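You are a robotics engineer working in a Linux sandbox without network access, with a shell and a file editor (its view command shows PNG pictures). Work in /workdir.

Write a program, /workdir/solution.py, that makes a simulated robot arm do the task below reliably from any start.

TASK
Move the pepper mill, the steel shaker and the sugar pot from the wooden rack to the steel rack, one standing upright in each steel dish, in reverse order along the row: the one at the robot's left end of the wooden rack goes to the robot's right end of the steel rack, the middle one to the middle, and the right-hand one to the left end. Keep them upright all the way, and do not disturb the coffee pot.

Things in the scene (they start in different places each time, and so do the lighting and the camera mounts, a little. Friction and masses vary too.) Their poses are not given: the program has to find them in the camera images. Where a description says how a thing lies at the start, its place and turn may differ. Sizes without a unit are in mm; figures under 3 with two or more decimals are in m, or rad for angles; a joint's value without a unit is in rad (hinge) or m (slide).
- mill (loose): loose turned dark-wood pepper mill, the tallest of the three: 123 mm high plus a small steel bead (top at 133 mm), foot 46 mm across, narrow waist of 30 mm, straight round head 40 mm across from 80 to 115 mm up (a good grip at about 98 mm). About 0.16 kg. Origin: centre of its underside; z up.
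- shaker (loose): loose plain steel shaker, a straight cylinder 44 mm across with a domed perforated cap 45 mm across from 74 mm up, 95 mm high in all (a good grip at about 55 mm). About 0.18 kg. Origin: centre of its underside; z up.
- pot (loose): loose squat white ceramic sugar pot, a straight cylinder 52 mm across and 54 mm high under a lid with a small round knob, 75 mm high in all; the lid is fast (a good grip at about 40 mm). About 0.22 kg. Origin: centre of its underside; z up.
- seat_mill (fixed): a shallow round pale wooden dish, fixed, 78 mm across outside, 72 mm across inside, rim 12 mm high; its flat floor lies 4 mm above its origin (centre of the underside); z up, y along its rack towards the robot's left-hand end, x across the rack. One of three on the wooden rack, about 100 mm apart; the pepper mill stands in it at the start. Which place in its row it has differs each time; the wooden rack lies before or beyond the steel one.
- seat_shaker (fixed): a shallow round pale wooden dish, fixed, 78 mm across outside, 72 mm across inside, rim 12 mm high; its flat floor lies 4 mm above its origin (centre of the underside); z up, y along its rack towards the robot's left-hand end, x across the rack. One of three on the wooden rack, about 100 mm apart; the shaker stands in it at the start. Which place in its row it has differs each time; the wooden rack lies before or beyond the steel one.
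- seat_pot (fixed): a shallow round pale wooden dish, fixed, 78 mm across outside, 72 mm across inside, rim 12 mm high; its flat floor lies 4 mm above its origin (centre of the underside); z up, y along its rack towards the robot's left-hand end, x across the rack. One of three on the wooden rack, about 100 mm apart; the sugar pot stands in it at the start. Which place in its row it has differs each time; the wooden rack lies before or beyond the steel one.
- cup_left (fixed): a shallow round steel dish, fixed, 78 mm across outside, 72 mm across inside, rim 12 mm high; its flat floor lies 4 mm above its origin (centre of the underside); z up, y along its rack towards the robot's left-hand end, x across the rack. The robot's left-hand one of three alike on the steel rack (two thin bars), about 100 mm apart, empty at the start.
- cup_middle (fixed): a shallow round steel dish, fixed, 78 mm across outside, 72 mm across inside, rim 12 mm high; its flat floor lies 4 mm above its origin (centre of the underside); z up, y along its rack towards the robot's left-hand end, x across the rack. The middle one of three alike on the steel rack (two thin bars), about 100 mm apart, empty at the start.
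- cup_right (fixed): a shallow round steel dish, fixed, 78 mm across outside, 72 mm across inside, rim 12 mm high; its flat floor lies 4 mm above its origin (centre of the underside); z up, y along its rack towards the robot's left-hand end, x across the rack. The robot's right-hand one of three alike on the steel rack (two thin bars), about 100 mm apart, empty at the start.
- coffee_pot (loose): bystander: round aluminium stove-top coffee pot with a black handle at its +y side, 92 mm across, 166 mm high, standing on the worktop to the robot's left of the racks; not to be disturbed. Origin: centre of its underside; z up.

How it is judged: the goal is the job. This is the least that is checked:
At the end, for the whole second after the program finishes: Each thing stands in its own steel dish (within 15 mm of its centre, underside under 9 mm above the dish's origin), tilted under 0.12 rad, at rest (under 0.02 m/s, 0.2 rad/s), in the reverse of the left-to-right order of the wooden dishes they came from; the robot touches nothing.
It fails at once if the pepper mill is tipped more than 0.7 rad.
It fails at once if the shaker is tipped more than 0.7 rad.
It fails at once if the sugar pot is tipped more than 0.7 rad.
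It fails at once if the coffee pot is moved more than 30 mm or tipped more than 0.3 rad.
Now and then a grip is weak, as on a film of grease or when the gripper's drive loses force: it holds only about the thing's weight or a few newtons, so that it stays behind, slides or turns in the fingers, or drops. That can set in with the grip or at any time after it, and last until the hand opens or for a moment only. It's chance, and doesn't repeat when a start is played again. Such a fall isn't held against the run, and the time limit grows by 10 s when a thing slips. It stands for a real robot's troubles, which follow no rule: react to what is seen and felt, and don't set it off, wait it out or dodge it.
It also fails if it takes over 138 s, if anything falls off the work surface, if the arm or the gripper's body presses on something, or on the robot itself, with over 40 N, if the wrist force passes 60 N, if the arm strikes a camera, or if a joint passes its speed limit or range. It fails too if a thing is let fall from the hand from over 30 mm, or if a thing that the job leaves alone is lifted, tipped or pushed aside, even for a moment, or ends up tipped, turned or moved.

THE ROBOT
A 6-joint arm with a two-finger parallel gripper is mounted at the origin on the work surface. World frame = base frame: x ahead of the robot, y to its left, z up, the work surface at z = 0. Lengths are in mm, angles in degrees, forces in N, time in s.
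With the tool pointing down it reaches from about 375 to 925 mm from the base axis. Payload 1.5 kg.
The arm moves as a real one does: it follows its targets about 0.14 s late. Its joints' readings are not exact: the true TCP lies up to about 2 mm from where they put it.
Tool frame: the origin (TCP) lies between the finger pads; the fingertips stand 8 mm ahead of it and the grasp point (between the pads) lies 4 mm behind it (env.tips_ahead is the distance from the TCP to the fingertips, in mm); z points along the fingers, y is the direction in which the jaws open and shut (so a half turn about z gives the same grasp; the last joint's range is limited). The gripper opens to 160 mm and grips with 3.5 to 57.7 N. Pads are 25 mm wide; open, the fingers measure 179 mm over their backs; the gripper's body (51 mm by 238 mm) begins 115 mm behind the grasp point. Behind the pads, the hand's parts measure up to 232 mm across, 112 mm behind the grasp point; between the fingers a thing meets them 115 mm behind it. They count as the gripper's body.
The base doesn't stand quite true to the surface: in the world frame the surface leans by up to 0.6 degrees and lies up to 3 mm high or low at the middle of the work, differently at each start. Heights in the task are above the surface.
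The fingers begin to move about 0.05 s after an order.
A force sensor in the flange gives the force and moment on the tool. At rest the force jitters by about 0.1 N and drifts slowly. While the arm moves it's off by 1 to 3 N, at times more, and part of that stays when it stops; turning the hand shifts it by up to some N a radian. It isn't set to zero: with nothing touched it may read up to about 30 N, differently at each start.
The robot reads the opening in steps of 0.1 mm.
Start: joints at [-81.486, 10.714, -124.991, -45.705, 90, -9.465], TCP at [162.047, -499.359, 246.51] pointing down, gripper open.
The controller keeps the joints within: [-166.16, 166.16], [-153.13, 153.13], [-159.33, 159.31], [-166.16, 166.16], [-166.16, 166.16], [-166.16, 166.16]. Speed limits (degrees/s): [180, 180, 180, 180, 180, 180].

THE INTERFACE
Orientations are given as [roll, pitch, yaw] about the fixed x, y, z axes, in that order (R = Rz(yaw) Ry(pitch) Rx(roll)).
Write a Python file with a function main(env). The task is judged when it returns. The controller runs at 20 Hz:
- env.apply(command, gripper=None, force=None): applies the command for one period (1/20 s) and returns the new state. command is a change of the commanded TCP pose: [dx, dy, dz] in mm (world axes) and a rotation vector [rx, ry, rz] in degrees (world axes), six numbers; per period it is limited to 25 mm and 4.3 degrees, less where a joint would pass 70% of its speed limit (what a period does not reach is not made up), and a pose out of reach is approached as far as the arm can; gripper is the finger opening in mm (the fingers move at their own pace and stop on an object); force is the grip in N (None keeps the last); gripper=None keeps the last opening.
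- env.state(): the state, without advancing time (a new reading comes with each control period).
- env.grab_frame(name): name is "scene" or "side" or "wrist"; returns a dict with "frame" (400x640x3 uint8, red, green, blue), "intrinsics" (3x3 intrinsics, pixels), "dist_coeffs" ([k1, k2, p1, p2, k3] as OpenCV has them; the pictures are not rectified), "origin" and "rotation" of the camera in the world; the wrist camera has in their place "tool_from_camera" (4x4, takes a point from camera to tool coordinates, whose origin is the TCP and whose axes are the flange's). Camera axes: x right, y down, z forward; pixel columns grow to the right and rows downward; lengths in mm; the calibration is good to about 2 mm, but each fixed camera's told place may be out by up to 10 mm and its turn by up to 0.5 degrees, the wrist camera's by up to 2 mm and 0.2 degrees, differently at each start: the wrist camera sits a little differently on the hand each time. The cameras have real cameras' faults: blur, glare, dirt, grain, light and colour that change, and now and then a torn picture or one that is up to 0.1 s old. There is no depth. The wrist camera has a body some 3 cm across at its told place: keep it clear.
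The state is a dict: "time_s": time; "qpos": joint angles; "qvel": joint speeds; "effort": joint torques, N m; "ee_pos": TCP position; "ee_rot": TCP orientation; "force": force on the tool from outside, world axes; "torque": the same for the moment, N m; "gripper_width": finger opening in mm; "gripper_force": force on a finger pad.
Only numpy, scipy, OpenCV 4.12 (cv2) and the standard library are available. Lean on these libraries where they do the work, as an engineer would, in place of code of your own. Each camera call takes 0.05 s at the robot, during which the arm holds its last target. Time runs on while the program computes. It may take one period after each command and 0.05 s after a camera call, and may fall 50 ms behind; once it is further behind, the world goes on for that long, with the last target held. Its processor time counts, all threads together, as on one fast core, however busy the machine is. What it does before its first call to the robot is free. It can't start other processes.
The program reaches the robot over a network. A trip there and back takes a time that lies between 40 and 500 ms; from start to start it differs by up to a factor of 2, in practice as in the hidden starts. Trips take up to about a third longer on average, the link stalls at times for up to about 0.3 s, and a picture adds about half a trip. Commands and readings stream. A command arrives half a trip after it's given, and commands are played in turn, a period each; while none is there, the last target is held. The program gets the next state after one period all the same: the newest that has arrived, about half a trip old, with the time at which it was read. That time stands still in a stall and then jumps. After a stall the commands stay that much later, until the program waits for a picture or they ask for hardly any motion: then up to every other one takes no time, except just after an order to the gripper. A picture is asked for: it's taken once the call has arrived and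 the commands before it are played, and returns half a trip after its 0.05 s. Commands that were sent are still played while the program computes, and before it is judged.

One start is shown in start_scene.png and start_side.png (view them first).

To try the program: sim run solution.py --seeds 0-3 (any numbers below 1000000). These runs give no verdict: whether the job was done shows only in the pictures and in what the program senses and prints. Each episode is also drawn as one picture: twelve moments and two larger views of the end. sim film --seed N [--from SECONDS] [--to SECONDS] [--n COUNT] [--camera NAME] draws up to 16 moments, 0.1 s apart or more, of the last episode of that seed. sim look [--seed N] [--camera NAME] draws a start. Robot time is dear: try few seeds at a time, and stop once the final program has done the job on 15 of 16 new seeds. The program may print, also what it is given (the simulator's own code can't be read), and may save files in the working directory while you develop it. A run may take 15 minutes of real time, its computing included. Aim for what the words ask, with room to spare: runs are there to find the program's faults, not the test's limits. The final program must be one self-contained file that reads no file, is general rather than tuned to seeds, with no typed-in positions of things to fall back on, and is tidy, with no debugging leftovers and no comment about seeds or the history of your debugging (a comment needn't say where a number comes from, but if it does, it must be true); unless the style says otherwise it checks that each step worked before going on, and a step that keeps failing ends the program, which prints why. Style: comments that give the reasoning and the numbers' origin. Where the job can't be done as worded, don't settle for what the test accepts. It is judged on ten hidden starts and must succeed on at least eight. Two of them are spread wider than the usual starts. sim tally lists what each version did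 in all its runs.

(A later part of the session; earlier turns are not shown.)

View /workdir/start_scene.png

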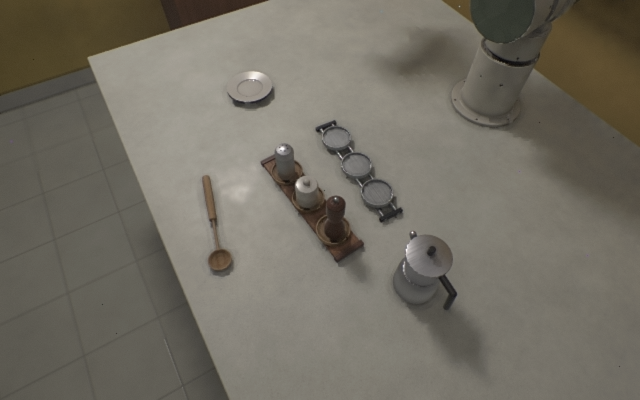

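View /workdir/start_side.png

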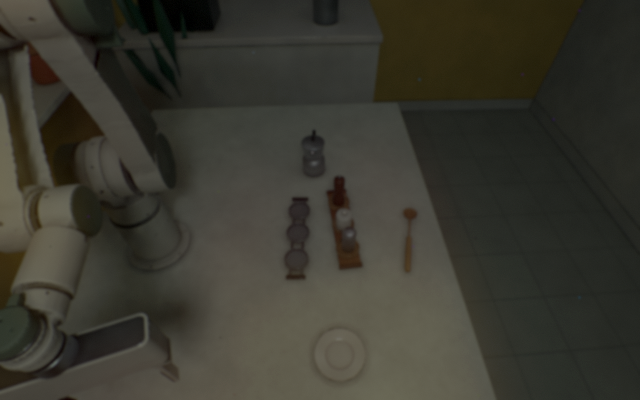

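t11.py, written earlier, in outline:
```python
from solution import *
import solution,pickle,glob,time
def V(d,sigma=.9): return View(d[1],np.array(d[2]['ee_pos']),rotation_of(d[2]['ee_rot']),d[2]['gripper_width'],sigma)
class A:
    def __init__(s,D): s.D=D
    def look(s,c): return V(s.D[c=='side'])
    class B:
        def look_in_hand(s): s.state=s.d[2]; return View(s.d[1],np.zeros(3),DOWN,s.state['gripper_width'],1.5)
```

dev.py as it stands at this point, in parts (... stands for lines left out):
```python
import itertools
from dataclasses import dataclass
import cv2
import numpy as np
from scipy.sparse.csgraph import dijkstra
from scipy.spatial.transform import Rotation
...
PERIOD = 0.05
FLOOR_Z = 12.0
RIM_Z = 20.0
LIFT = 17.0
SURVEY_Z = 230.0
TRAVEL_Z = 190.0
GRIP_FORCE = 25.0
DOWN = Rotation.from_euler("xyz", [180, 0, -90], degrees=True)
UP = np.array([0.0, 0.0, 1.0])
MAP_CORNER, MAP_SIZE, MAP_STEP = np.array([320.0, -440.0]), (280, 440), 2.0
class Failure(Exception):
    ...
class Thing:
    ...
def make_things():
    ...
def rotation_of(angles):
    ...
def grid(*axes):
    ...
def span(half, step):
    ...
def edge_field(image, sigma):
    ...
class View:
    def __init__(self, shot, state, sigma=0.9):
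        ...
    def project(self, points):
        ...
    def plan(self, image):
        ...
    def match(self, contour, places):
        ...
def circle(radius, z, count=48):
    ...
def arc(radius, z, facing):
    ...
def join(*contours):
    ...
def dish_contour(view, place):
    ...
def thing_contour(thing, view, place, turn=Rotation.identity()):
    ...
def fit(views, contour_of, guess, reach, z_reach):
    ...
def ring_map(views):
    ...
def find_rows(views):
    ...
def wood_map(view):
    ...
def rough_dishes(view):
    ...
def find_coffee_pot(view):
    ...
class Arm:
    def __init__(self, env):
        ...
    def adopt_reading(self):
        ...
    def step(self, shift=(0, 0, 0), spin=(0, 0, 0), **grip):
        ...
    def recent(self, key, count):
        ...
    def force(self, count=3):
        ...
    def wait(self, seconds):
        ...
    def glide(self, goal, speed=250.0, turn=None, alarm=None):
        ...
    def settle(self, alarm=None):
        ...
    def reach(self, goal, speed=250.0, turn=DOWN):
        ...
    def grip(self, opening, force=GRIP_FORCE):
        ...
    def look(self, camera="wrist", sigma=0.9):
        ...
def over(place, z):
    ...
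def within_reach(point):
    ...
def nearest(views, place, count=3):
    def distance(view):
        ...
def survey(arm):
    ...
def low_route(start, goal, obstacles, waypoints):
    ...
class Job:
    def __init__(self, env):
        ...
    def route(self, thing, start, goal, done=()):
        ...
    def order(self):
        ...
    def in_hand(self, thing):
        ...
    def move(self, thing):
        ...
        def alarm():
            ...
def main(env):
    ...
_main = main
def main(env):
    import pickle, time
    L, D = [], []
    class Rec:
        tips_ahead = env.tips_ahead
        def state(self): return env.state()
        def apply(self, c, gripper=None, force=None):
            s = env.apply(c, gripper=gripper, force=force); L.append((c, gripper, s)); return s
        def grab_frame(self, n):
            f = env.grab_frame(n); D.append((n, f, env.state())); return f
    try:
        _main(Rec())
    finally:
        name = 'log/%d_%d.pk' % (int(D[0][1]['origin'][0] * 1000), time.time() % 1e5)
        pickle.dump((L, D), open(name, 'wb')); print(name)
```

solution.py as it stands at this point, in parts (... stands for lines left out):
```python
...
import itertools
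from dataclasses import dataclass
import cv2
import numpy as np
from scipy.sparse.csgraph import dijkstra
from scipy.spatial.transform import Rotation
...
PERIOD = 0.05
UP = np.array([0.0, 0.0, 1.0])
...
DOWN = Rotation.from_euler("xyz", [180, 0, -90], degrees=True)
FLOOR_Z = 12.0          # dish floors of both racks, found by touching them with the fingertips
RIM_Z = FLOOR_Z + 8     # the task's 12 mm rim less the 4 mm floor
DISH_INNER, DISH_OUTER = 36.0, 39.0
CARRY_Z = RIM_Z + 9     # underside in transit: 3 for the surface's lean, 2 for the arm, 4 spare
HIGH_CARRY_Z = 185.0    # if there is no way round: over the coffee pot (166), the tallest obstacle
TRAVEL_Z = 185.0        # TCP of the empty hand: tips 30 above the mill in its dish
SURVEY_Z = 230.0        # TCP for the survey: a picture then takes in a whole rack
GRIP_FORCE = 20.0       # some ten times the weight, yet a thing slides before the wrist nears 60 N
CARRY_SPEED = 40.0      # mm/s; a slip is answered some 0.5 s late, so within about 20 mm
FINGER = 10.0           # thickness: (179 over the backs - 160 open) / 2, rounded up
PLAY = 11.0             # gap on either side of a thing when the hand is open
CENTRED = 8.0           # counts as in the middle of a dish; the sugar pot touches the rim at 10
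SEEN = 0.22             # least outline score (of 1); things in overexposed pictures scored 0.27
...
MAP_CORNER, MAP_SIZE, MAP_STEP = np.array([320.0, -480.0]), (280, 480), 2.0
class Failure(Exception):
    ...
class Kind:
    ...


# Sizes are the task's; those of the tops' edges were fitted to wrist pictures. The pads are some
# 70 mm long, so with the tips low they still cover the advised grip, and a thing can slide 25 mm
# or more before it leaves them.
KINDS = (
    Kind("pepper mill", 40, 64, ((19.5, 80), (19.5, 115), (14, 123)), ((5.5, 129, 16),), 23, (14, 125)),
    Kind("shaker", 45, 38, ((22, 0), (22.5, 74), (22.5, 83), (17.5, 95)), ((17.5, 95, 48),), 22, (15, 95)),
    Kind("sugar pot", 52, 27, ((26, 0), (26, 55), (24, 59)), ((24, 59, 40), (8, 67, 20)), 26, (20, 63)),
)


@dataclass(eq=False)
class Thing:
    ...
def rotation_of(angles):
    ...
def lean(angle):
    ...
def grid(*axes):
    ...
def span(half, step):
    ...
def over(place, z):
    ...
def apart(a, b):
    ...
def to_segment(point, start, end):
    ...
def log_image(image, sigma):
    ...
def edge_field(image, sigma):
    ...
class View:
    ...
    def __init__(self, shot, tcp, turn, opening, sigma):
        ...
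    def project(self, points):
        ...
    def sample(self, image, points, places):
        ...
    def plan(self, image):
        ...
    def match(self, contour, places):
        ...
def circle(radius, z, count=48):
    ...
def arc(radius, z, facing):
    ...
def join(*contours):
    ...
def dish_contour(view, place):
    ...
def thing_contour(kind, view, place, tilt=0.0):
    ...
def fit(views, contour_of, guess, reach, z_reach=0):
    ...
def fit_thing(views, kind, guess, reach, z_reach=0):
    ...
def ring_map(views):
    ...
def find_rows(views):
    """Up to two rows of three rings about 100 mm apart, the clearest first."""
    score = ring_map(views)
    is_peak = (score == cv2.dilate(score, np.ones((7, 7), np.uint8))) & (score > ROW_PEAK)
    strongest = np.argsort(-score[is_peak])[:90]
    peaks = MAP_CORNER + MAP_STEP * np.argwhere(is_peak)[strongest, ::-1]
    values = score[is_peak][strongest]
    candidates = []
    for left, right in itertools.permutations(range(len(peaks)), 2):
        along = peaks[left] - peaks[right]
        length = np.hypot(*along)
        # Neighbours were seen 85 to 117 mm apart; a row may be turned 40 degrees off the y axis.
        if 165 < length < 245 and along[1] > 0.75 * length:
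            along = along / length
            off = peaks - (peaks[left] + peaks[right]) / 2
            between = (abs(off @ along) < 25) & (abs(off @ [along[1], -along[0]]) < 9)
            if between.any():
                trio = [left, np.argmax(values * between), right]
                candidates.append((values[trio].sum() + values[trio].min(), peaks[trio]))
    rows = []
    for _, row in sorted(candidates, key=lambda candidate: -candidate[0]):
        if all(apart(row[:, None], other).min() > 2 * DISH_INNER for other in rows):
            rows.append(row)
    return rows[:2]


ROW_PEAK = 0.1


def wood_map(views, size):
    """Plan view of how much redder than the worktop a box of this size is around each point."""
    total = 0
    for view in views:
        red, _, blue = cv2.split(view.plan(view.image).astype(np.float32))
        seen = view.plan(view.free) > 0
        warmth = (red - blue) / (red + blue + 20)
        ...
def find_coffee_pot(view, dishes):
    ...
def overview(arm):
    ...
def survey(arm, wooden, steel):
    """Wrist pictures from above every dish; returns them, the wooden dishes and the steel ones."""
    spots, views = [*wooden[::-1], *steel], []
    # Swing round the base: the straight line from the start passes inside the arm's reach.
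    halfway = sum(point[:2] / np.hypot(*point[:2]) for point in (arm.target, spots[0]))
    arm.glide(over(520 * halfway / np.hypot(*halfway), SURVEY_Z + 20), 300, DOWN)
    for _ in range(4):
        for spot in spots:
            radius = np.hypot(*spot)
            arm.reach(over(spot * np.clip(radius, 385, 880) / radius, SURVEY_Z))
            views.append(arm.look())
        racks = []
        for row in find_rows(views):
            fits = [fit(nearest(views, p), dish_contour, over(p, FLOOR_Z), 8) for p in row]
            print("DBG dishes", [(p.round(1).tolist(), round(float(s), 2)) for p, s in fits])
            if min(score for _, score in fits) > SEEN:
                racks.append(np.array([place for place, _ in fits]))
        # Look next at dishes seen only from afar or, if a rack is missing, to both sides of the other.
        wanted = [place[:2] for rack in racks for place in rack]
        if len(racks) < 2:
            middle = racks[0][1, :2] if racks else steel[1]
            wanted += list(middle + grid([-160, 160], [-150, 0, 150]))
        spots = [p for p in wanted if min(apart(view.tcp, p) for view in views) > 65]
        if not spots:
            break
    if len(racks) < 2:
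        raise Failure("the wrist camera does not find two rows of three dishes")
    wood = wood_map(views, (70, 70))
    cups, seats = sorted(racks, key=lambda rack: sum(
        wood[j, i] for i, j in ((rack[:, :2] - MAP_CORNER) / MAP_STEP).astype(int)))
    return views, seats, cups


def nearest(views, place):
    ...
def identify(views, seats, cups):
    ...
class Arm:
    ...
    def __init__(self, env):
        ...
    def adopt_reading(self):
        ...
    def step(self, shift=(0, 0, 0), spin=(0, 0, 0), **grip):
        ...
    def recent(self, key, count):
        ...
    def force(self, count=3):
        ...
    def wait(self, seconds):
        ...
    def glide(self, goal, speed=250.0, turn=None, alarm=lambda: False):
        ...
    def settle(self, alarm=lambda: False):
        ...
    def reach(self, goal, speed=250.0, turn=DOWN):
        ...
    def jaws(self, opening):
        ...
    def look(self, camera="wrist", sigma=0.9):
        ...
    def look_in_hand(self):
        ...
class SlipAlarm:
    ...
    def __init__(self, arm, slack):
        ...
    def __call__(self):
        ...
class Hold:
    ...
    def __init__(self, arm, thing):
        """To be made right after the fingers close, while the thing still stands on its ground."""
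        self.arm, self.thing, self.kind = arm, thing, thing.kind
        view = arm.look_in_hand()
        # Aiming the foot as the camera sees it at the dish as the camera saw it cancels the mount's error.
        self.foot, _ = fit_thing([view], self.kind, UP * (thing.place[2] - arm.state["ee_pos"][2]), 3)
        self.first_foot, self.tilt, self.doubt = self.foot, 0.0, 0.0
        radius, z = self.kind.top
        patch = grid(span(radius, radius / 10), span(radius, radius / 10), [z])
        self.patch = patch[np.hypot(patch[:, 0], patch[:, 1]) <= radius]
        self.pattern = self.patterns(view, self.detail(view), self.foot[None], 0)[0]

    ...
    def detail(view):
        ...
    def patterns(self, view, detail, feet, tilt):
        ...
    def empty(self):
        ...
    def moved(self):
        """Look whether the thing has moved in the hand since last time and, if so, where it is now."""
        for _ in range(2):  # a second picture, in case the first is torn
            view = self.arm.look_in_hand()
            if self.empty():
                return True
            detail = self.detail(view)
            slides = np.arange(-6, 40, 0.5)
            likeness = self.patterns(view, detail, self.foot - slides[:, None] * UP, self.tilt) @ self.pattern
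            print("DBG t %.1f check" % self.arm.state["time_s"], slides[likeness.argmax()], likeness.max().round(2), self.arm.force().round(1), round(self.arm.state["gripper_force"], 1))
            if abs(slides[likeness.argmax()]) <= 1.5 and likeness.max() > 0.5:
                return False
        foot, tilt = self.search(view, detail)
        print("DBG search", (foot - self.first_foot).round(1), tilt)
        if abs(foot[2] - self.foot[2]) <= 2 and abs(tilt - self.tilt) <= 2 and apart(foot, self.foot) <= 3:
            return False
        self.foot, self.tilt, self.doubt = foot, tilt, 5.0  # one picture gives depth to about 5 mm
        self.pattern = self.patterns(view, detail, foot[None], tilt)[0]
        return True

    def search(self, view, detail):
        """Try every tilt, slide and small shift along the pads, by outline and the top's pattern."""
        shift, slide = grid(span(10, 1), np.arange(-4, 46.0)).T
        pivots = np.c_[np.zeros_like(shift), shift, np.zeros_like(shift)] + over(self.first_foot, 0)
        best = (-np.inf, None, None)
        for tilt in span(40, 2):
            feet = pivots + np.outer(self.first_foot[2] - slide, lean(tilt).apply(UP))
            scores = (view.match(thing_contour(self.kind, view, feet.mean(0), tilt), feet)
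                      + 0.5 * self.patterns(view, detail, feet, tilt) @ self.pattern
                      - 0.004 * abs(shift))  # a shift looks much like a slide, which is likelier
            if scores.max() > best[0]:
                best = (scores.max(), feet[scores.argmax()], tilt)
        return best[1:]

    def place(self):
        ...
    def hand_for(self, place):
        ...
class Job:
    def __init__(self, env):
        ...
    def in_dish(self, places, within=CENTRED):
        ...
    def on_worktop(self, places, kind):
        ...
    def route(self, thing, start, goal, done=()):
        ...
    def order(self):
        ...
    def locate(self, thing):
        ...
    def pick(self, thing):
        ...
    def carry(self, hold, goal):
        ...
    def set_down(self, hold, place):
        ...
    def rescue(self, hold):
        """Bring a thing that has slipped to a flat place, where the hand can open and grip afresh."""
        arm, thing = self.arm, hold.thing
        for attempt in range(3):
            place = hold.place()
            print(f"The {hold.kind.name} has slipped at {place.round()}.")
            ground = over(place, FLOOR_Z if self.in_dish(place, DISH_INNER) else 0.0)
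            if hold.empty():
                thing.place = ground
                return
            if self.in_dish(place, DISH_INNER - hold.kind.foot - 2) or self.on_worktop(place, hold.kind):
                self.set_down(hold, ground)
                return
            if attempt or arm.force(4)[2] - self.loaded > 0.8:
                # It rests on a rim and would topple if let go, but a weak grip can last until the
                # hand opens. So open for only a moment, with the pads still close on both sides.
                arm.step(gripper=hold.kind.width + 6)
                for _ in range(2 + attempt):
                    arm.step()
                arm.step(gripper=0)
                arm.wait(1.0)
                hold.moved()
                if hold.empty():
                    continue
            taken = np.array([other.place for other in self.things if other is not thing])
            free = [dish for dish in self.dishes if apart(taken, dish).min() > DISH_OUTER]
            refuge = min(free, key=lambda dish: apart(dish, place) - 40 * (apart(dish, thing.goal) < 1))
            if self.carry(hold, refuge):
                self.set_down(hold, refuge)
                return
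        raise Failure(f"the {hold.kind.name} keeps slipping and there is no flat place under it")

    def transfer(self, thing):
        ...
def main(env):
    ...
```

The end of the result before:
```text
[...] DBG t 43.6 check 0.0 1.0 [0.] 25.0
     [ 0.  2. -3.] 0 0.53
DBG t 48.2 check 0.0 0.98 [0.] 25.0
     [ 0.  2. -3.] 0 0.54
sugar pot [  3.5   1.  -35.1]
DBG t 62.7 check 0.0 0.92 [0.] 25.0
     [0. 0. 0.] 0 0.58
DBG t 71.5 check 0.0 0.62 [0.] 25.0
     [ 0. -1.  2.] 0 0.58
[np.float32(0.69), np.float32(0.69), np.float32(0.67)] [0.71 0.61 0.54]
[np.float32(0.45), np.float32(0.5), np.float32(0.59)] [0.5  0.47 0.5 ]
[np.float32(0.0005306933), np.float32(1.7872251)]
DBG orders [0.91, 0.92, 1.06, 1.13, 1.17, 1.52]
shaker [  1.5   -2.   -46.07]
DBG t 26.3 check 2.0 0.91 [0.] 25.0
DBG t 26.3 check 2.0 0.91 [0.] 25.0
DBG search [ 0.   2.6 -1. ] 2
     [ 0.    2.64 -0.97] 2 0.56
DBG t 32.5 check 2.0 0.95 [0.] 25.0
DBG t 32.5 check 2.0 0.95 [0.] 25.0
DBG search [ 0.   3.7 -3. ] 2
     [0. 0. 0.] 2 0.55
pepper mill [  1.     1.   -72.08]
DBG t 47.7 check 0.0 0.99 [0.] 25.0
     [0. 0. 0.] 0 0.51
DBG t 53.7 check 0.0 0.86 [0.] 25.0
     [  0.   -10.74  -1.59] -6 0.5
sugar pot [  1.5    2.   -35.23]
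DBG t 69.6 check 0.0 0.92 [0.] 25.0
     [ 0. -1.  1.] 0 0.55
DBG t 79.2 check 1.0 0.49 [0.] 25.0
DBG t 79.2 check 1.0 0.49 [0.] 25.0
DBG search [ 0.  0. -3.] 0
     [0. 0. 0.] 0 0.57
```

```bash
cd /workdir; cat > t12.py <<'E'
from t11 import *
import dataclasses
S={k:[] for k in KINDS}
for f in sorted(glob.glob('log/*.pk')):
    L,D=pickle.load(open(f,'rb'))
    for d in D:
        w=d[2]['gripper_width']
        if d[0]=='wrist' and w<56: k=KINDS[0 if w<41 else 1 if w<47 else 2]; v=View(d[1],np.zeros(3),DOWN,w,1.5); S[k].append((v,np.array([1.5,0,-8.-k.tips])))
        elif 60<w<80: k=KINDS[0 if w<68 else 1 if w<74 else 2]; v=V(d,1.1); S[k].append((v,over(v.tcp,12)))
k=KINDS[1]
for r in (17,17.5,18):
  for z in (91,92,93,94,95):
    kk=dataclasses.replace(k,body=((22,0),(22.5,74),(22.5,82),(r,z)),marks=((r,z,48),))
    R=[fit_thing([v],kk,p,4) for v,p in S[k]]; print(r,z,np.mean([s for _,s in R]).round(3),np.mean([q-p for (q,_),(v,p) in zip(R,S[k]) if p[2]<0],0))
E
python3 t12.py
```

```text
17 91 0.447 [0.21 0.67 0.  ]
17 92 0.447 [0.25 0.38 0.  ]
17 93 0.444 [0.17 0.25 0.  ]
17 94 0.436 [ 0.33 -0.04  0.  ]
17 95 0.42 [ 0.42 -0.46  0.  ]
17.5 91 0.48 [0.12 0.5  0.  ]
17.5 92 0.476 [0.25 0.08 0.  ]
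17.5 93 0.465 [ 0.29 -0.17  0.  ]
17.5 94 0.443 [ 0.21 -0.38  0.  ]
17.5 95 0.42 [ 0.33 -0.88  0.  ]
18 91 0.487 [0.08 0.42 0.  ]
18 92 0.479 [0.17 0.   0.  ]
18 93 0.457 [ 0.25 -0.42  0.  ]
18 94 0.426 [ 0.42 -0.75  0.  ]
18 95 0.395 [ 0.54 -1.    0.  ]
```

```bash
cd /workdir; python3 - <<'E'
s=open('solution.py').read()
def R(a,b):
    global s
    assert s.count(a)==1,a; s=s.replace(a,b)
R("(22.5, 83), (17.5, 95)), ((17.5, 95, 48),), 22, (15, 95))","(22.5, 82), (18, 92)), ((18, 92, 48),), 22, (15, 93))")
R("\n\nROW_PEAK = 0.1\n","")
R("(score > ROW_PEAK)","(score > 0.12)")
R("            if min(score for _, score in fits) > SEEN:","            if min(score for _, score in fits) > 0.28:  # real dishes scored 0.4 or more")
R("""            slides = np.arange(-6, 40, 0.5)
            likeness = self.patterns(view, detail, self.foot - slides[:, None] * UP, self.tilt) @ self.pattern
""","""            slides = np.arange(-6, 40, 0.5)
            patterns = self.patterns(view, detail, self.foot - slides[:, None] * UP, self.tilt)
            likeness = patterns @ self.pattern
""")
R("""            if abs(slides[likeness.argmax()]) <= 1.5 and likeness.max() > 0.5:
""","""            if abs(slides[likeness.argmax()]) <= 3 and likeness.max() > 0.45:
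                self.pattern = patterns[likeness.argmax()]  # follow the changing light
""")
R("<= 2 and abs(tilt - self.tilt) <= 2 and apart(foot, self.foot) <= 3:","<= 4 and abs(tilt - self.tilt) <= 2 and apart(foot, self.foot) <= 4:")
R("""                      - 0.004 * abs(shift))  # a shift looks much like a slide, which is likelier""",
"""                      - 0.008 * abs(shift) - 0.002 * abs(tilt))  # a plain slide is the likeliest""")
open('solution.py','w').write(s)
E
cat > mkdev.sh <<'E'
#!/bin/bash
# development only: solution.py plus a recorder and, with an argument, an artificial loose grip
cat solution.py > dev.py; echo "INJECT = ${1:-None}" >> dev.py; cat >> dev.py <<'F'
_main = main
def main(env):
    import pickle, time, random
    L, D = [], []
    rnd = random.Random(time.time())
    class Rec:
        tips_ahead = env.tips_ahead
        grips = 0; at = None; loose = False; run = 0; hide = 0
        def fake(self, s):
            if self.loose or s['time_s'] < self.hide:
                if s['gripper_width'] < self.w + 1.5: s = dict(s, gripper_force=20.0, gripper_width=self.w)
            return s
        def state(self): return self.fake(env.state())
        def apply(self, c, gripper=None, force=None):
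            if gripper is not None:
                if self.loose: self.hide = env.state()['time_s'] + 0.3
                self.loose = False; self.at = None
                if gripper == 0 and force is not None:
                    self.grips += 1; self.run = 0
                    if INJECT and self.grips in INJECT: self.at = rnd.uniform(*INJECT[self.grips])
            self.run += np.hypot(c[0], c[1]) + abs(c[2])
            if self.at is not None and self.run > self.at and gripper is None:
                self.at = None; self.loose = True; self.w = env.state()['gripper_width']; gripper = self.w + 0.7
                print('INJECT t %.1f run %.0f' % (env.state()['time_s'], self.run), env.state()['ee_pos'].round())
            s = env.apply(c, gripper=gripper, force=force); L.append((c, gripper, s)); return self.fake(s)
        def grab_frame(self, n):
            f = env.grab_frame(n); D.append((n, f, env.state())); return f
    try:
        _main(Rec())
    finally:
        name = 'log/%d_%d.pk' % (int(D[0][1]['origin'][0] * 1000), time.time() % 1e5)
        pickle.dump((L, D), open(name, 'wb')); print(name)
F
E
mkdir -p log0; mv log/* log0; ./mkdev.sh; sim run dev.py --seeds 4-8
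```

```text
seed 4: ran (79.69 s, 0.66 s of it while the program computed)
  peaks (forces smoothed over 0.04 s; joint_speed as a share of its limit): {'wrist_N': 7.27, 'joint_speed': 0.32}
  printed:
    DBG dishes [([710.5, 10.5, 12.0], 0.66), ([703.0, -76.0, 12.0], 0.6), ([691.5, -179.5, 12.0], 0.51)]
    DBG dishes [([499.5, 12.0, 12.0], 0.37), ([488.5, -95.5, 12.0], 0.5), ([476.5, -210.0, 12.0], 0.44)]
    DBG orders [0.94, 0.95, 0.96, 1.21, 1.35, 1.61]
    DBG t 18.3 locate sugar pot [1.  0.5 0. ] 0.81
    DBG t 22.8 check 0.0 0.91 [-6.4  0.9 -4.3] 20.0
    DBG t 30.7 check 0.5 0.91 [-6.9  0.8 -4. ] 20.0
    DBG touch -1.0
    DBG t 36.6 locate sugar pot [ 1.5 -1.5  0. ] 0.73
    The sugar pot stands in its dish.
    DBG t 39.0 locate shaker [-0.5  2.5  0. ] 0.79
    DBG t 43.6 check 0.0 1.0 [-6.5  0.6 -4.2] 20.0
    DBG t 52.8 check 0.0 0.98 [-6.9  0.2 -3.8] 20.0
    DBG touch -2.0
    DBG t 58.8 locate shaker [ 1.5 -1.5  0. ] 0.74
    The shaker stands in its dish.
    DBG t 61.4 locate pepper mill [0. 1. 0.] 0.75
    DBG t 65.8 check 0.0 0.99 [-6.6  0.7 -4.1] 20.3
    DBG t 72.4 check 0.0 0.91 [-7.4  0.5 -3.7] 20.2
    DBG touch -1.4
    DBG t 78.2 locate pepper mill [ 2.  -0.5  0. ] 0.74
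    The pepper mill stands in its dish.
    Done.
    log/863600_20377.pk
seed 5: ran (86.34 s, 0.7 s of it while the program computed)
  peaks (forces smoothed over 0.04 s; joint_speed as a share of its limit): {'wrist_N': 13.49, 'joint_speed': 0.3}
  printed:
    DBG dishes [([510.0, 141.0, 12.0], 0.74), ([497.0, 55.0, 12.0], 0.68), ([483.5, -60.5, 12.0], 0.54)]
    DBG dishes [([708.5, 50.5, 12.0], 0.49), ([703.0, -45.5, 12.0], 0.56), ([696.0, -149.5, 12.0], 0.42)]
    DBG orders [0.95, 0.95, 1.04, 1.18, 1.33, 1.65]
    DBG t 18.5 locate shaker [ 0.5 -0.5  0. ] 0.69
    DBG t 23.0 check 0.0 0.99 [ 2.2 -6.4 -3.3] 20.0
    DBG t 30.4 check 0.0 0.97 [ 2.  -6.3 -3.1] 20.0
    DBG touch -0.7
    DBG t 36.3 locate shaker [ 1.  -0.5  0. ] 0.53
    The shaker stands in its dish.
    DBG t 38.8 locate pepper mill [-0.5  0.   0. ] 0.51
    DBG t 43.0 check 0.0 0.98 [ 1.8 -6.2 -3. ] 20.0
    DBG t 47.8 check 0.0 0.91 [ 2.2 -6.  -2.8] 20.0
    DBG t 54.2 check 0.0 0.98 [ 2.  -6.4 -2.4] 20.0
    DBG touch 2.7
    DBG t 59.4 locate pepper mill [1.  2.5 0. ] 0.54
    The pepper mill stands in its dish.
    DBG t 62.1 locate sugar pot [ 0.5 -1.   0. ] 0.82
    The grip on the sugar pot is weak.
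    DBG t 67.7 locate sugar pot [2. 0. 0.] 0.81
    DBG t 72.3 check 0.0 0.97 [ 2.2 -6.2 -3.3] 20.0
    DBG t 79.3 check 1.0 0.85 [ 2.2 -6.3 -3.1] 20.0
    DBG touch 1.1
    DBG t 84.8 locate sugar pot [ 2.  -0.5  0. ] 0.83
    The sugar pot stands in its dish.
    Done.
    log/851597_20377.pk
seed 6: ran (72.27 s, 0.68 s of it while the program computed)
  peaks (forces smoothed over 0.04 s; joint_speed as a share of its limit): {'wrist_N': 7.99, 'joint_speed': 0.3}
  printed:
    DBG dishes [([653.5, 130.5, 12.0], 0.57), ([648.0, 36.5, 12.0], 0.49), ([640.5, -69.5, 12.0], 0.47)]
    DBG dishes [([544.5, 72.0, 12.0], 0.37), ([540.5, -14.5, 12.0], 0.45), ([536.5, -116.0, 12.0], 0.41)]
    DBG orders [0.86, 0.92, 1.05, 1.15, 1.19, 1.61]
    DBG t 17.1 locate pepper mill [0.5 1.5 0. ] 0.68
    DBG t 21.2 check 0.0 0.97 [-1.8  6.5 -1.2] 20.0
    DBG t 25.3 check 0.0 0.94 [-2.2  6.3 -1.1] 20.0
    DBG touch -0.8
    DBG t 30.7 locate pepper mill [ 0.5 -1.   0. ] 0.64
    The pepper mill stands in its dish.
    DBG t 32.4 locate shaker [0.5 1.  0. ] 0.67
    DBG t 36.7 check 0.0 0.98 [-1.9  6.6 -1.4] 20.0
    DBG t 40.9 check 0.0 0.97 [-2.2  7.  -1.1] 20.0
    DBG t 43.5 check 0.0 0.99 [-2.   6.7 -0.9] 20.0
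    DBG touch -1.0
    DBG t 49.1 locate shaker [ 1.5 -1.5  0. ] 0.48
    The shaker stands in its dish.
    DBG t 50.8 locate sugar pot [0.5 2.  0. ] 0.72
    DBG t 55.2 check 0.0 0.97 [-1.9  6.6 -1.9] 20.0
    DBG t 60.8 check 0.5 0.9 [-1.8  6.5 -1.6] 20.0
    DBG t 65.0 check 0.5 0.85 [-2.3  6.7 -1.8] 20.0
    DBG touch -0.5
    DBG t 70.8 locate sugar pot [ 1.5 -2.   0. ] 0.66
    The sugar pot stands in its dish.
    Done.
    log/851550_20373.pk
seed 7: ran (80.36 s, 0.63 s of it while the program computed)
  peaks (forces smoothed over 0.04 s; joint_speed as a share of its limit): {'wrist_N': 15.97, 'joint_speed': 0.3}
  printed:
    DBG dishes [([432.0, 182.5, 12.0], 0.67), ([441.0, 101.0, 12.0], 0.7), ([451.5, -13.5, 12.0], 0.58)]
    DBG dishes [([576.0, 206.0, 12.0], 0.51), ([566.5, 110.0, 12.0], 0.49), ([561.0, 11.0, 12.0], 0.55)]
    DBG orders [0.98, 1.04, 1.04, 1.25, 1.36, 1.64]
    DBG t 18.8 locate shaker [0. 0. 0.] 0.74
    DBG t 23.7 check 0.0 0.99 [ 1.5 -5.7 -1. ] 20.0
    DBG t 29.0 check 0.0 0.98 [ 1.9 -5.8 -0.9] 20.0
    DBG t 32.4 check 0.0 0.98 [ 1.8 -5.9 -1. ] 20.0
    DBG touch 0.9
    DBG t 38.1 locate shaker [ 2.  -0.5  0. ] 0.61
    The shaker stands in its dish.
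    DBG t 40.2 locate sugar pot [0.  0.5 0. ] 0.75
    DBG t 45.3 check 0.5 0.94 [ 1.7 -5.7 -2. ] 20.0
    DBG t 49.9 check 0.0 0.95 [ 2.3 -5.7 -1.8] 20.0
    DBG touch -0.5
    DBG t 56.1 locate sugar pot [ 2.  -1.5  0. ] 0.75
    The sugar pot stands in its dish.
    DBG t 58.6 locate pepper mill [0.  0.5 0. ] 0.61
    DBG t 63.2 check 0.0 1.0 [ 1.9 -5.7 -1.7] 20.0
    DBG t 66.9 check 0.0 0.95 [ 1.7 -5.5 -1.5] 20.0
    DBG t 72.5 check 0.5 0.9 [ 2.  -5.7 -1.5] 20.0
    DBG touch -2.2
    DBG t 78.8 locate pepper mill [ 0.5 -1.5  0. ] 0.72
    The pepper mill stands in its dish.
    Done.
    log/832761_20376.pk
seed 8: ran (87.61 s, 0.53 s of it while the program computed)
  peaks (forces smoothed over 0.04 s; joint_speed as a share of its limit): {'wrist_N': 9.97, 'joint_speed': 0.28}
  printed:
    DBG dishes [([639.5, 170.0, 12.0], 0.73), ([636.0, 72.0, 12.0], 0.67), ([632.0, -30.5, 12.0], 0.4)]
    DBG dishes [([412.5, 284.0, 12.0], 0.41), ([421.5, 185.5, 12.0], 0.66), ([430.5, 86.5, 12.0], 0.49)]
    DBG orders [0.99, 1.0, 1.16, 1.19, 1.45, 1.8]
    DBG t 19.9 locate pepper mill [-0.5  1.   0. ] 0.84
    DBG t 24.4 check 0.0 1.0 [-1.2  1.4  2.8] 20.0
    DBG t 31.9 check 0.0 0.95 [-1.4  1.4  3.1] 20.0
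    DBG touch -0.9
    DBG t 37.8 locate pepper mill [ 0. -2.  0.] 0.88
    The pepper mill stands in its dish.
    DBG t 40.4 locate shaker [0.5 0.5 0. ] 0.79
    DBG t 45.1 check 0.0 0.99 [-1.1  1.6  2.4] 20.0
    DBG t 50.0 check 0.0 0.96 [-1.4  1.7  3. ] 20.0
    DBG t 55.0 check 0.0 0.98 [-1.   1.8  2.7] 20.0
    DBG t 59.3 check 0.0 0.97 [-1.3  1.4  2.6] 20.0
    DBG touch -0.7
    DBG t 65.4 locate shaker [2. 0. 0.] 0.62
    The shaker stands in its dish.
    DBG t 68.0 locate sugar pot [0.  2.5 0. ] 0.8
    DBG t 73.0 check 0.0 0.95 [-1.1  1.1  2.1] 20.0
    DBG t 79.8 check 0.0 0.78 [-1.3  1.1  2.4] 20.0
    DBG touch -1.0
    DBG t 86.1 locate sugar pot [ 1.  -2.5  0. ] 0.79
    The sugar pot stands in its dish.
    Done.
    log/881486_20427.pk
seed 4 drawn, picture: /workdir/pics/film_44_4.png
seed 5 drawn, picture: /workdir/pics/film_44_5.png
seed 6 drawn, picture: /workdir/pics/film_44_6.png
seed 7 drawn, picture: /workdir/pics/film_44_7.png
seed 8 drawn, picture: /workdir/pics/film_44_8.png
5 run
```

```bash
cd /workdir; ./mkdev.sh "{1:(30,90),3:(40,220)}"; sim run dev.py --seeds 40-43 | grep -v -e "DBG dishes" -e "DBG orders" | cut -c1-150
```

```text
seed 40: ran (120.51 s, 2.54 s of it while the program computed)
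  peaks (forces smoothed over 0.04 s; joint_speed as a share of its limit): {'wrist_N': 16.18, 'joint_speed': 0.28}
  printed:
    DBG t 18.5 locate sugar pot [ 0.5 -0.5  0. ] 0.79
    DBG t 23.2 check -0.5 0.92 [-1.1  0.6 -1.3] 20.0
    INJECT t 25.1 run 87 [559. 124.  64.]
    DBG alarm 26.19 [-0.1  0.   2.2]
    DBG t 27.2 check 31.0 0.78 [-0.8  1.   1.6] 20.0
    DBG t 27.7 check 32.0 0.81 [-0.8  1.   1.6] 20.0
    DBG search [  0.  -1. -29.] 0
    The sugar pot has slipped at [534. 106.  -0.].
    DBG t 30.0 check 0.5 0.96 [-1.1  0.7  1.2] 17.8
    DBG t 32.2 check 0.5 0.98 [-1.   0.8 -0.8] 17.4
    DBG t 35.5 check 2.0 0.92 [-0.9  0.9 -0.9] 17.4
    DBG touch 2.4
    DBG t 41.8 locate sugar pot [1. 0. 0.] 0.68
    DBG t 46.6 check 0.0 0.92 [-0.9  0.6 -1.1] 20.0
    DBG t 50.3 check 0.0 0.97 [-1.1  0.8 -1. ] 20.0
    DBG touch 0.5
    DBG t 56.2 locate sugar pot [ 1. -1.  0.] 0.73
    The sugar pot stands in its dish.
    DBG t 58.2 locate shaker [0.  0.5 0. ] 0.67
    DBG t 62.9 check 0.0 1.0 [-0.8  0.5 -0.4] 20.0
    INJECT t 64.8 run 87 [543.  53.  75.]
    DBG alarm 65.33 [0.1 0.3 1.1]
    DBG t 66.9 check 9.0 0.88 [-1.4  0.8  1.1] 20.0
    DBG t 67.4 check 9.0 0.89 [-1.4  0.8  1.1] 20.0
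    DBG search [ 0.  0. -9.] 0
    The shaker has slipped at [530.  54.  20.].
    DBG t 69.7 check 2.0 0.37 [-2.   0.6  4.5] 19.6
    DBG t 70.1 check 2.0 0.37 [-2.   0.6  4.5] 19.6
    DBG search [  0.   14.9 -19.6] 6
    DBG t 72.7 check 0.0 0.99 [-1.2  0.9 -0.8] 19.4
    DBG t 75.5 check 0.0 0.99 [-0.7  0.7 -0.5] 19.4
    DBG touch -7.6
    DBG t 83.9 locate shaker [ -4. -12.   0.] 0.63
    DBG t 85.5 locate shaker [ -4. -12.   0.] 0.59
    DBG t 90.8 check 0.0 0.98 [-0.8  0.4 -0.6] 20.0
    DBG t 92.4 check 0.0 1.0 [-1.2  0.3 -0.2] 20.0
    DBG touch -0.1
    DBG t 98.4 locate shaker [ 1.5 -1.   0. ] 0.64
    The shaker stands in its dish.
    DBG t 100.3 locate pepper mill [0.5 0.  0. ] 0.68
    DBG t 104.9 check 0.0 0.97 [-0.9  0.9 -0. ] 20.0
    DBG t 110.0 check -0.5 0.88 [-0.7  0.7  0.1] 20.0
    DBG t 113.2 check -0.5 0.94 [-0.9  0.5  0.4] 20.0
    DBG touch 0.0
    DBG t 119.0 locate pepper mill [0. 0. 0.] 0.72
    The pepper mill stands in its dish.
    Done.
    log/872927_20517.pk
seed 41: ran (89.58 s, 1.25 s of it while the program computed)
  peaks (forces smoothed over 0.04 s; joint_speed as a share of its limit): {'wrist_N': 8.88, 'joint_speed': 0.27}
  printed:
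    DBG t 20.4 locate shaker [-0.5  1.5  0. ] 0.75
    DBG t 25.4 check 0.0 0.99 [-2.6  1.7  1.5] 20.0
    INJECT t 26.2 run 49 [538. 154.  75.]
    DBG t 28.6 check 0.0 0.95 [-2.7  1.4  1.9] 20.0
    DBG alarm 33.12 [0.1 1.  1.5]
    DBG t 34.7 check 19.5 0.88 [-2.6  1.3  4. ] 20.0
    DBG t 35.2 check 19.5 0.89 [-2.6  1.3  4. ] 20.0
    DBG search [  0.  -4. -13.] 0
    The shaker has slipped at [682.  10.  16.].
    DBG touch -2.5
    DBG t 41.4 locate shaker [0.  1.5 0. ] 0.68
    The shaker stands in its dish.
    DBG t 43.8 locate sugar pot [-0.5  1.5  0. ] 0.78
    DBG t 48.7 check 0.0 0.97 [-2.5  1.2  1.9] 20.0
    DBG t 53.7 check 0.0 0.86 [-3.1  1.2  2.2] 20.0
    DBG touch -0.2
    DBG t 59.8 locate sugar pot [ 2.5 -2.   0. ] 0.79
    The sugar pot stands in its dish.
    DBG t 62.1 locate pepper mill [0.5 0.5 0. ] 0.78
    DBG t 66.8 check 0.0 1.0 [-2.4  1.3  2.6] 20.0
    DBG t 71.0 check 0.0 0.96 [-2.6  1.5  2.8] 20.0
    INJECT t 71.7 run 154 [594. 178. 101.]
    DBG t 79.4 check 0.0 0.93 [-2.5  1.9  2.8] 20.0
    DBG t 82.9 check 0.0 0.96 [-2.9  1.1  2.7] 20.0
    DBG touch 3.5
    DBG t 88.0 locate pepper mill [-1.   2.5  0. ] 0.58
    The pepper mill stands in its dish.
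    Done.
    log/836467_20487.pk
seed 42: ran (90.85 s, 1.23 s of it while the program computed)
  peaks (forces smoothed over 0.04 s; joint_speed as a share of its limit): {'wrist_N': 7.43, 'joint_speed': 0.29}
  printed:
    DBG t 18.1 locate pepper mill [-0.5  1.5  0. ] 0.76
    DBG t 22.2 check 0.0 0.98 [-4.5 -4.5 -0.9] 20.0
    INJECT t 23.0 run 45 [467. 163. 101.]
    DBG t 28.6 check 1.0 0.87 [-4.5 -4.3 -0.7] 20.0
    DBG touch -0.0
    DBG t 33.9 locate pepper mill [ 0.5 -2.5  0. ] 0.81
    The pepper mill stands in its dish.
    DBG t 36.2 locate shaker [0.5 1.5 0. ] 0.74
    DBG t 40.5 check 0.0 1.0 [-4.2 -4.4 -1.3] 20.0
    DBG t 46.1 check 0.0 0.99 [-4.3 -4.4 -0.9] 20.0
    DBG touch 0.1
    DBG t 51.7 locate shaker [ 0.  -1.5  0. ] 0.57
    The shaker stands in its dish.
    DBG t 53.9 locate sugar pot [-1.  3.  0.] 0.77
    DBG t 58.3 check 0.0 0.95 [-4.3 -4.6 -1.5] 20.0
    DBG t 61.2 check 0.0 0.88 [-4.3 -4.4 -1.3] 20.0
    INJECT t 63.4 run 171 [539.  45.  64.]
    DBG t 68.3 check 13.5 0.85 [-4.2 -5.  -1.4] 20.0
    DBG t 68.7 check 14.0 0.89 [-4.2 -5.  -1.4] 20.0
    DBG search [  0.   -1.7 -15. ] -2
    The sugar pot has slipped at [536. 215.  14.].
    DBG touch -1.0
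    DBG t 76.0 locate sugar pot [ 0. -3.  0.] 0.48
    DBG t 80.8 check -0.5 0.98 [-4.3 -4.5 -1.6] 20.0
    DBG t 84.2 check 0.0 0.91 [-4.4 -4.8 -1.4] 20.0
    DBG touch 2.2
    DBG t 89.4 locate sugar pot [ 1.5 -0.5  0. ] 0.76
    The sugar pot stands in its dish.
    Done.
    log/849706_20495.pk
seed 43: ran (92.1 s, 1.23 s of it while the program computed)
  peaks (forces smoothed over 0.04 s; joint_speed as a share of its limit): {'wrist_N': 8.76, 'joint_speed': 0.34}
  printed:
    DBG t 17.6 locate sugar pot [0.5 1.5 0. ] 0.8
    DBG t 22.2 check 0.0 0.96 [ 3.3  3.2 -3.7] 20.0
    INJECT t 23.9 run 81 [512. -87.  64.]
    DBG t 25.5 check 12.5 0.91 [ 2.9  3.2 -3.3] 20.0
    DBG t 26.0 check 12.5 0.93 [ 2.9  3.2 -3.3] 20.0
    DBG search [  0.   -1.7 -15. ] -2
    The sugar pot has slipped at [ 546. -101.   14.].
    DBG touch -4.5
    DBG t 34.0 locate sugar pot [-0.5 -3.   0. ] 0.6
    DBG t 38.9 check 0.0 0.99 [ 3.1  3.2 -3.9] 20.0
    DBG t 44.0 check 0.5 0.87 [ 3.2  3.2 -3.7] 20.0
    DBG touch 2.6
    DBG t 49.2 locate sugar pot [ 0.5 -0.5  0. ] 0.69
    The sugar pot stands in its dish.
    DBG t 51.0 locate pepper mill [-0.5  1.   0. ] 0.6
    DBG t 55.4 check 0.0 0.92 [ 3.   3.2 -3. ] 20.0
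    DBG t 58.4 check 0.0 0.92 [ 3.1  3.  -2.9] 20.0
    INJECT t 59.7 run 134 [ 550. -207.  101.]
    DBG t 64.4 check 0.5 0.96 [ 3.1  2.9 -2.9] 20.0
    DBG t 67.8 check 0.0 0.84 [ 2.8  3.  -2.7] 20.0
    DBG touch -0.4
    DBG t 73.5 locate pepper mill [-1.  -0.5  0. ] 0.67
    The pepper mill stands in its dish.
    DBG t 75.7 locate shaker [0. 1. 0.] 0.79
    DBG t 80.3 check 1.5 0.74 [ 3.1  3.2 -3.2] 20.0
    DBG t 85.3 check 1.5 0.98 [ 2.8  3.1 -2.8] 20.0
    DBG touch 2.0
    DBG t 90.6 locate shaker [ 1.  -2.5  0. ] 0.65
    The shaker stands in its dish.
    Done.
    log/854437_20497.pk
seed 40 drawn, picture: /workdir/pics/film_48_40.png
seed 41 drawn, picture: /workdir/pics/film_48_41.png
seed 42 drawn, picture: /workdir/pics/film_48_42.png
seed 43 drawn, picture: /workdir/pics/film_48_43.png
4 run
```

```bash
cd /workdir; python3 -c "
import pickle,cv2,numpy as np
L,D=pickle.load(open('log/872927_20517.pk','rb'))
H=[d for d in D if 60<d[2]['time_s']<86]
print([(round(d[2]['time_s'],1),d[2]['gripper_width'],d[2]['ee_rot'].round()) for d in H])
im=[d[1]['frame'][60:400,200:500,::-1] for d in H][:10]
cv2.imwrite('m0.png',np.vstack([np.hstack(im[:5]),np.hstack(im[5:10])]))
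for c,g,s in L:
  if 67.3<s['time_s']<69.3: print(round(s['time_s'],2),g,round(s['gripper_width'],1),s['force'].round(1))
"; sim film --seed 40 --from 64.5 --to 76 --n 12 --camera wrist
```

View /workdir/m0.png

```text
[(61.2, 43.31, array([-180.,    0.,  -90.])), (62.9, 43.31, array([180.,   0., -90.])), (66.9, 44.041999999999994, array([180.,   0., -90.])), (67.4, 44.041999999999994, array([180.,   0., -90.])), (69.7, 45.14, array([-180.,    0.,  -90.])), (70.1, 45.14, array([-180.,    0.,  -90.])), (72.7, 45.018, array([180.,  -6., -90.])), (75.5, 45.018, array([-180.,   -6.,  -90.])), (83.9, 66.978, array([180.,   0., -90.])), (85.5, 66.978, array([-180.,    0.,  -90.]))]
68.02 51 44.0 [-1.6  0.5  1.6]
68.07 None 44.0 [-1.6  0.4  1.5]
68.12 None 44.0 [-1.8  0.6  1.6]
68.17 0 44.0 [-1.7  0.5  1.6]
68.22 None 44.0 [-1.9  0.6  1.6]
68.27 None 44.0 [-1.7  0.6  1.4]
68.32 None 44.8 [-1.6  0.7  1.6]
68.37 None 48.7 [-0.8  0.4  1.7]
68.42 None 50.1 [-1.   0.7  1.5]
68.47 None 49.9 [-0.9  0.6  1.5]
68.52 None 45.1 [-2.2  0.8  4.6]
68.57 None 45.1 [-2.1  0.7  4.4]
68.62 None 45.1 [-1.9  0.7  4.4]
68.67 None 45.1 [-2.1  0.8  4.6]
68.72 None 45.1 [-2.   0.8  4.2]
68.77 None 45.1 [-2.   0.6  4.5]
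68.82 None 45.1 [-2.1  0.8  4.3]
68.87 None 45.1 [-2.1  0.8  4.4]
68.92 None 45.1 [-1.9  0.6  4.3]
68.97 None 45.1 [-1.9  0.8  4.5]
69.02 None 45.1 [-2.1  0.6  4.4]
69.07 None 45.1 [-2.1  0.6  4.5]
69.12 None 45.1 [-2.   0.7  4.4]
69.17 None 45.1 [-2.   0.6  4.6]
picture: /workdir/pics/part_1_40.png
```

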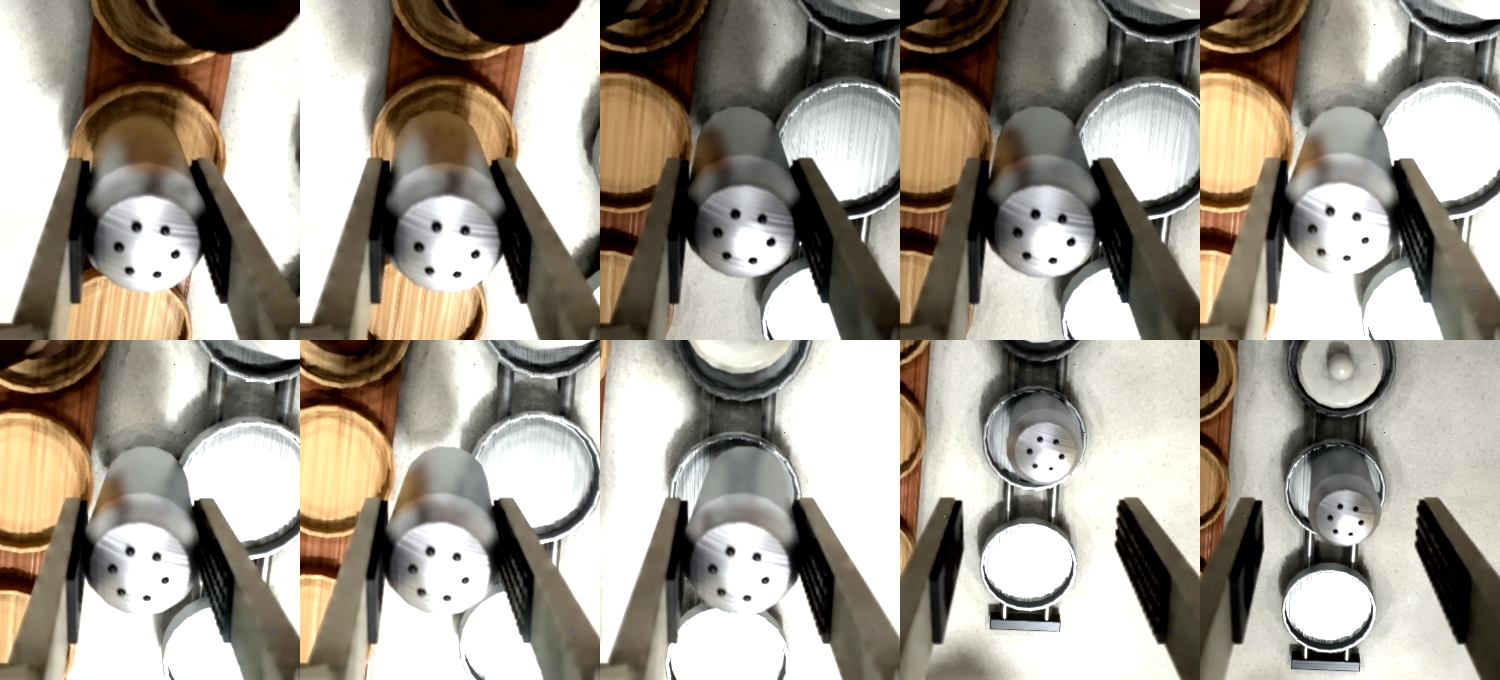

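```bash
cd /workdir; python3 - <<'E'
s=open('solution.py').read()
def R(a,b):
    global s
    assert s.count(a)==1,a; s=s.replace(a,b)
R("patch = grid(span(radius, radius / 10), span(radius, radius / 10), [z])","patch = grid(span(radius, radius / 7), span(radius, radius / 7), [z])")
R("""        shift, slide = grid(span(10, 1), np.arange(-4, 46.0)).T
        pivots = np.c_[np.zeros_like(shift), shift, np.zeros_like(shift)] + over(self.first_foot, 0)
""","""        across, shift, slide = grid(span(1.5, 1.5), span(9, 1), np.arange(-3, 42, 1.5)).T
        pivots = np.c_[across, shift, np.zeros_like(shift)] + over(self.first_foot, 0)
""")
R("+ 0.5 * self.patterns(view, detail, feet, tilt) @ self.pattern","+ 0.5 * np.maximum(self.patterns(view, detail, feet, tilt) @ self.pattern, 0) ** 2")
R("Try every tilt, slide and small shift along the pads, by outline and the top's pattern.","Try every tilt, slide and small sideways shift, by outline and by the top's pattern.")
R("""            if self.in_dish(place, DISH_INNER - hold.kind.foot - 2) or""","""            if place[2] < 4 and abs(hold.tilt) <= 4:  # lower than any part of a rack: on the worktop
                thing.place = over(place, 0.0)
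                return
            if self.in_dish(place, DISH_INNER - hold.kind.foot - 2) or""")
R("85 to 117 mm","81 to 116 mm")
open('solution.py','w').write(s)
E
cat > t13.py <<'E'
from t11 import *
import sys
class B:
    def look_in_hand(s): s.state=s.d[2]; return View(s.d[1],np.zeros(3),DOWN,s.state['gripper_width'],1.5)
    def force(s): return np.zeros(1)
for f in sys.argv[1:]:
    L,D=pickle.load(open(f,'rb')); h=None; print(f)
    for d in D:
        w=d[2]['gripper_width']
        if d[0]!='wrist' or w>56: h=None; continue
        if h is None:
            b=B(); b.d=d; kind=KINDS[0 if w<41 else 1 if w<47 else 2]; h=Hold(b,Thing(kind,np.array([0,0,12.]),None)); print('\n ',kind.name,end=' '); continue
        b.d=d; v=b.look_in_hand(); t=time.time(); ft,tl=h.search(v,h.detail(v)); print('%.0fs'%d[2]['time_s'],(ft-h.first_foot).round().astype(int),tl,end=' | ')
    print(round(time.time()-t,2))
E
python3 t13.py log/872927* log/836467* log/849706* log/854437* log0/*
```

```text
log/872927_20517.pk

  sugar pot 23s [0 0 0] 0 | 27s [ -2   0 -32] 0 | 28s [ -2   0 -33] 0 | 30s [  0  -1 -30] 0 | 32s [  0   0 -34] 0 | 35s [  0  -2 -28] 0 | 
  sugar pot 47s [ 0 -1  2] 0 | 50s [ 0 -1  2] 0 | 
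  shaker 63s [0 0 0] 0 | 67s [  0   1 -10] 0 | 67s [ 0  0 -9] 0 | 70s [  2  -3 -10] -2 | 70s [ 2 -4 -9] -2 | 73s [  2   0 -10] 0 | 75s [  2  -5 -13] -4 | 
  shaker 91s [ 0 -1  2] 0 | 92s [ 0 -1  2] 0 | 
  pepper mill 105s [0 0 0] 0 | 110s [0 0 0] 0 | 113s [ 0  1 -2] 0 | 0.65
log/836467_20487.pk

  shaker 25s [ 0 -2  3] 0 | 29s [ 0 -2  3] 0 | 35s [  0   0 -13] 2 | 35s [  0  -5 -10] 0 | 
  sugar pot 49s [ 0 -3  2] -2 | 54s [ 0 -2  0] -2 | 
  pepper mill 67s [0 0 0] 0 | 71s [0 0 0] 0 | 79s [0 0 0] 0 | 83s [0 0 0] 0 | 0.59
log/849706_20495.pk

  pepper mill 22s [0 0 0] 0 | 29s [ 0 -3  3] 0 | 
  shaker 41s [ 0 -1  2] 0 | 46s [ 0 -1  2] 0 | 
  sugar pot 58s [ 0 -1  2] 0 | 61s [ 0 -2  0] -2 | 68s [  0  -2 -15] -2 | 69s [  0  -2 -15] -2 | 
  sugar pot 81s [0 0 0] 0 | 84s [  0   2 -10] -2 | 0.65
log/854437_20497.pk

  sugar pot 22s [ 0 -1  2] 0 | 26s [  0  -2 -15] -2 | 26s [  0  -2 -15] -2 | 
  sugar pot 39s [0 0 0] 0 | 44s [ 0  2 -8] 0 | 
  pepper mill 55s [0 0 0] 0 | 58s [0 5 0] 2 | 64s [0 5 0] 2 | 68s [0 0 0] 0 | 
  shaker 80s [ 0 -2  2] 0 | 85s [ 0 -2  2] 0 | 0.57
log0/843355_19978.pk

  sugar pot 25s [0 0 0] 0 | 31s [0 0 0] 0 | 
  pepper mill 46s [0 0 0] 0 | 51s [0 0 0] 0 | 
  shaker 65s [0 0 0] 0 | 74s [0 0 0] 0 | 0.57
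log0/853864_19978.pk

  sugar pot 24s [0 0 0] 0 | 29s [0 0 0] 0 | 
  pepper mill 43s [0 0 0] 0 | 51s [0 0 0] 0 | 
  shaker 66s [ 0  1 -2] 0 | 72s [ 0  1 -2] 0 | 0.78
log0/854089_19976.pk

  pepper mill 24s [0 0 0] 0 | 30s [ 0  2 -3] 0 | 
  shaker 44s [0 0 0] 0 | 48s [0 0 0] 0 | 
  sugar pot 63s [0 0 0] 0 | 72s [ 0 -1  2] 0 | 0.63
log0/859835_19981.pk

  shaker 26s [ 0  0 -3] 0 | 33s [ 0  0 -3] 0 | 
  pepper mill 48s [0 0 0] 0 | 54s [ 0 -6  3] -2 | 
  sugar pot 70s [0 0 0] 0 | 79s [ 0  0 -3] 0 | 0.74
```

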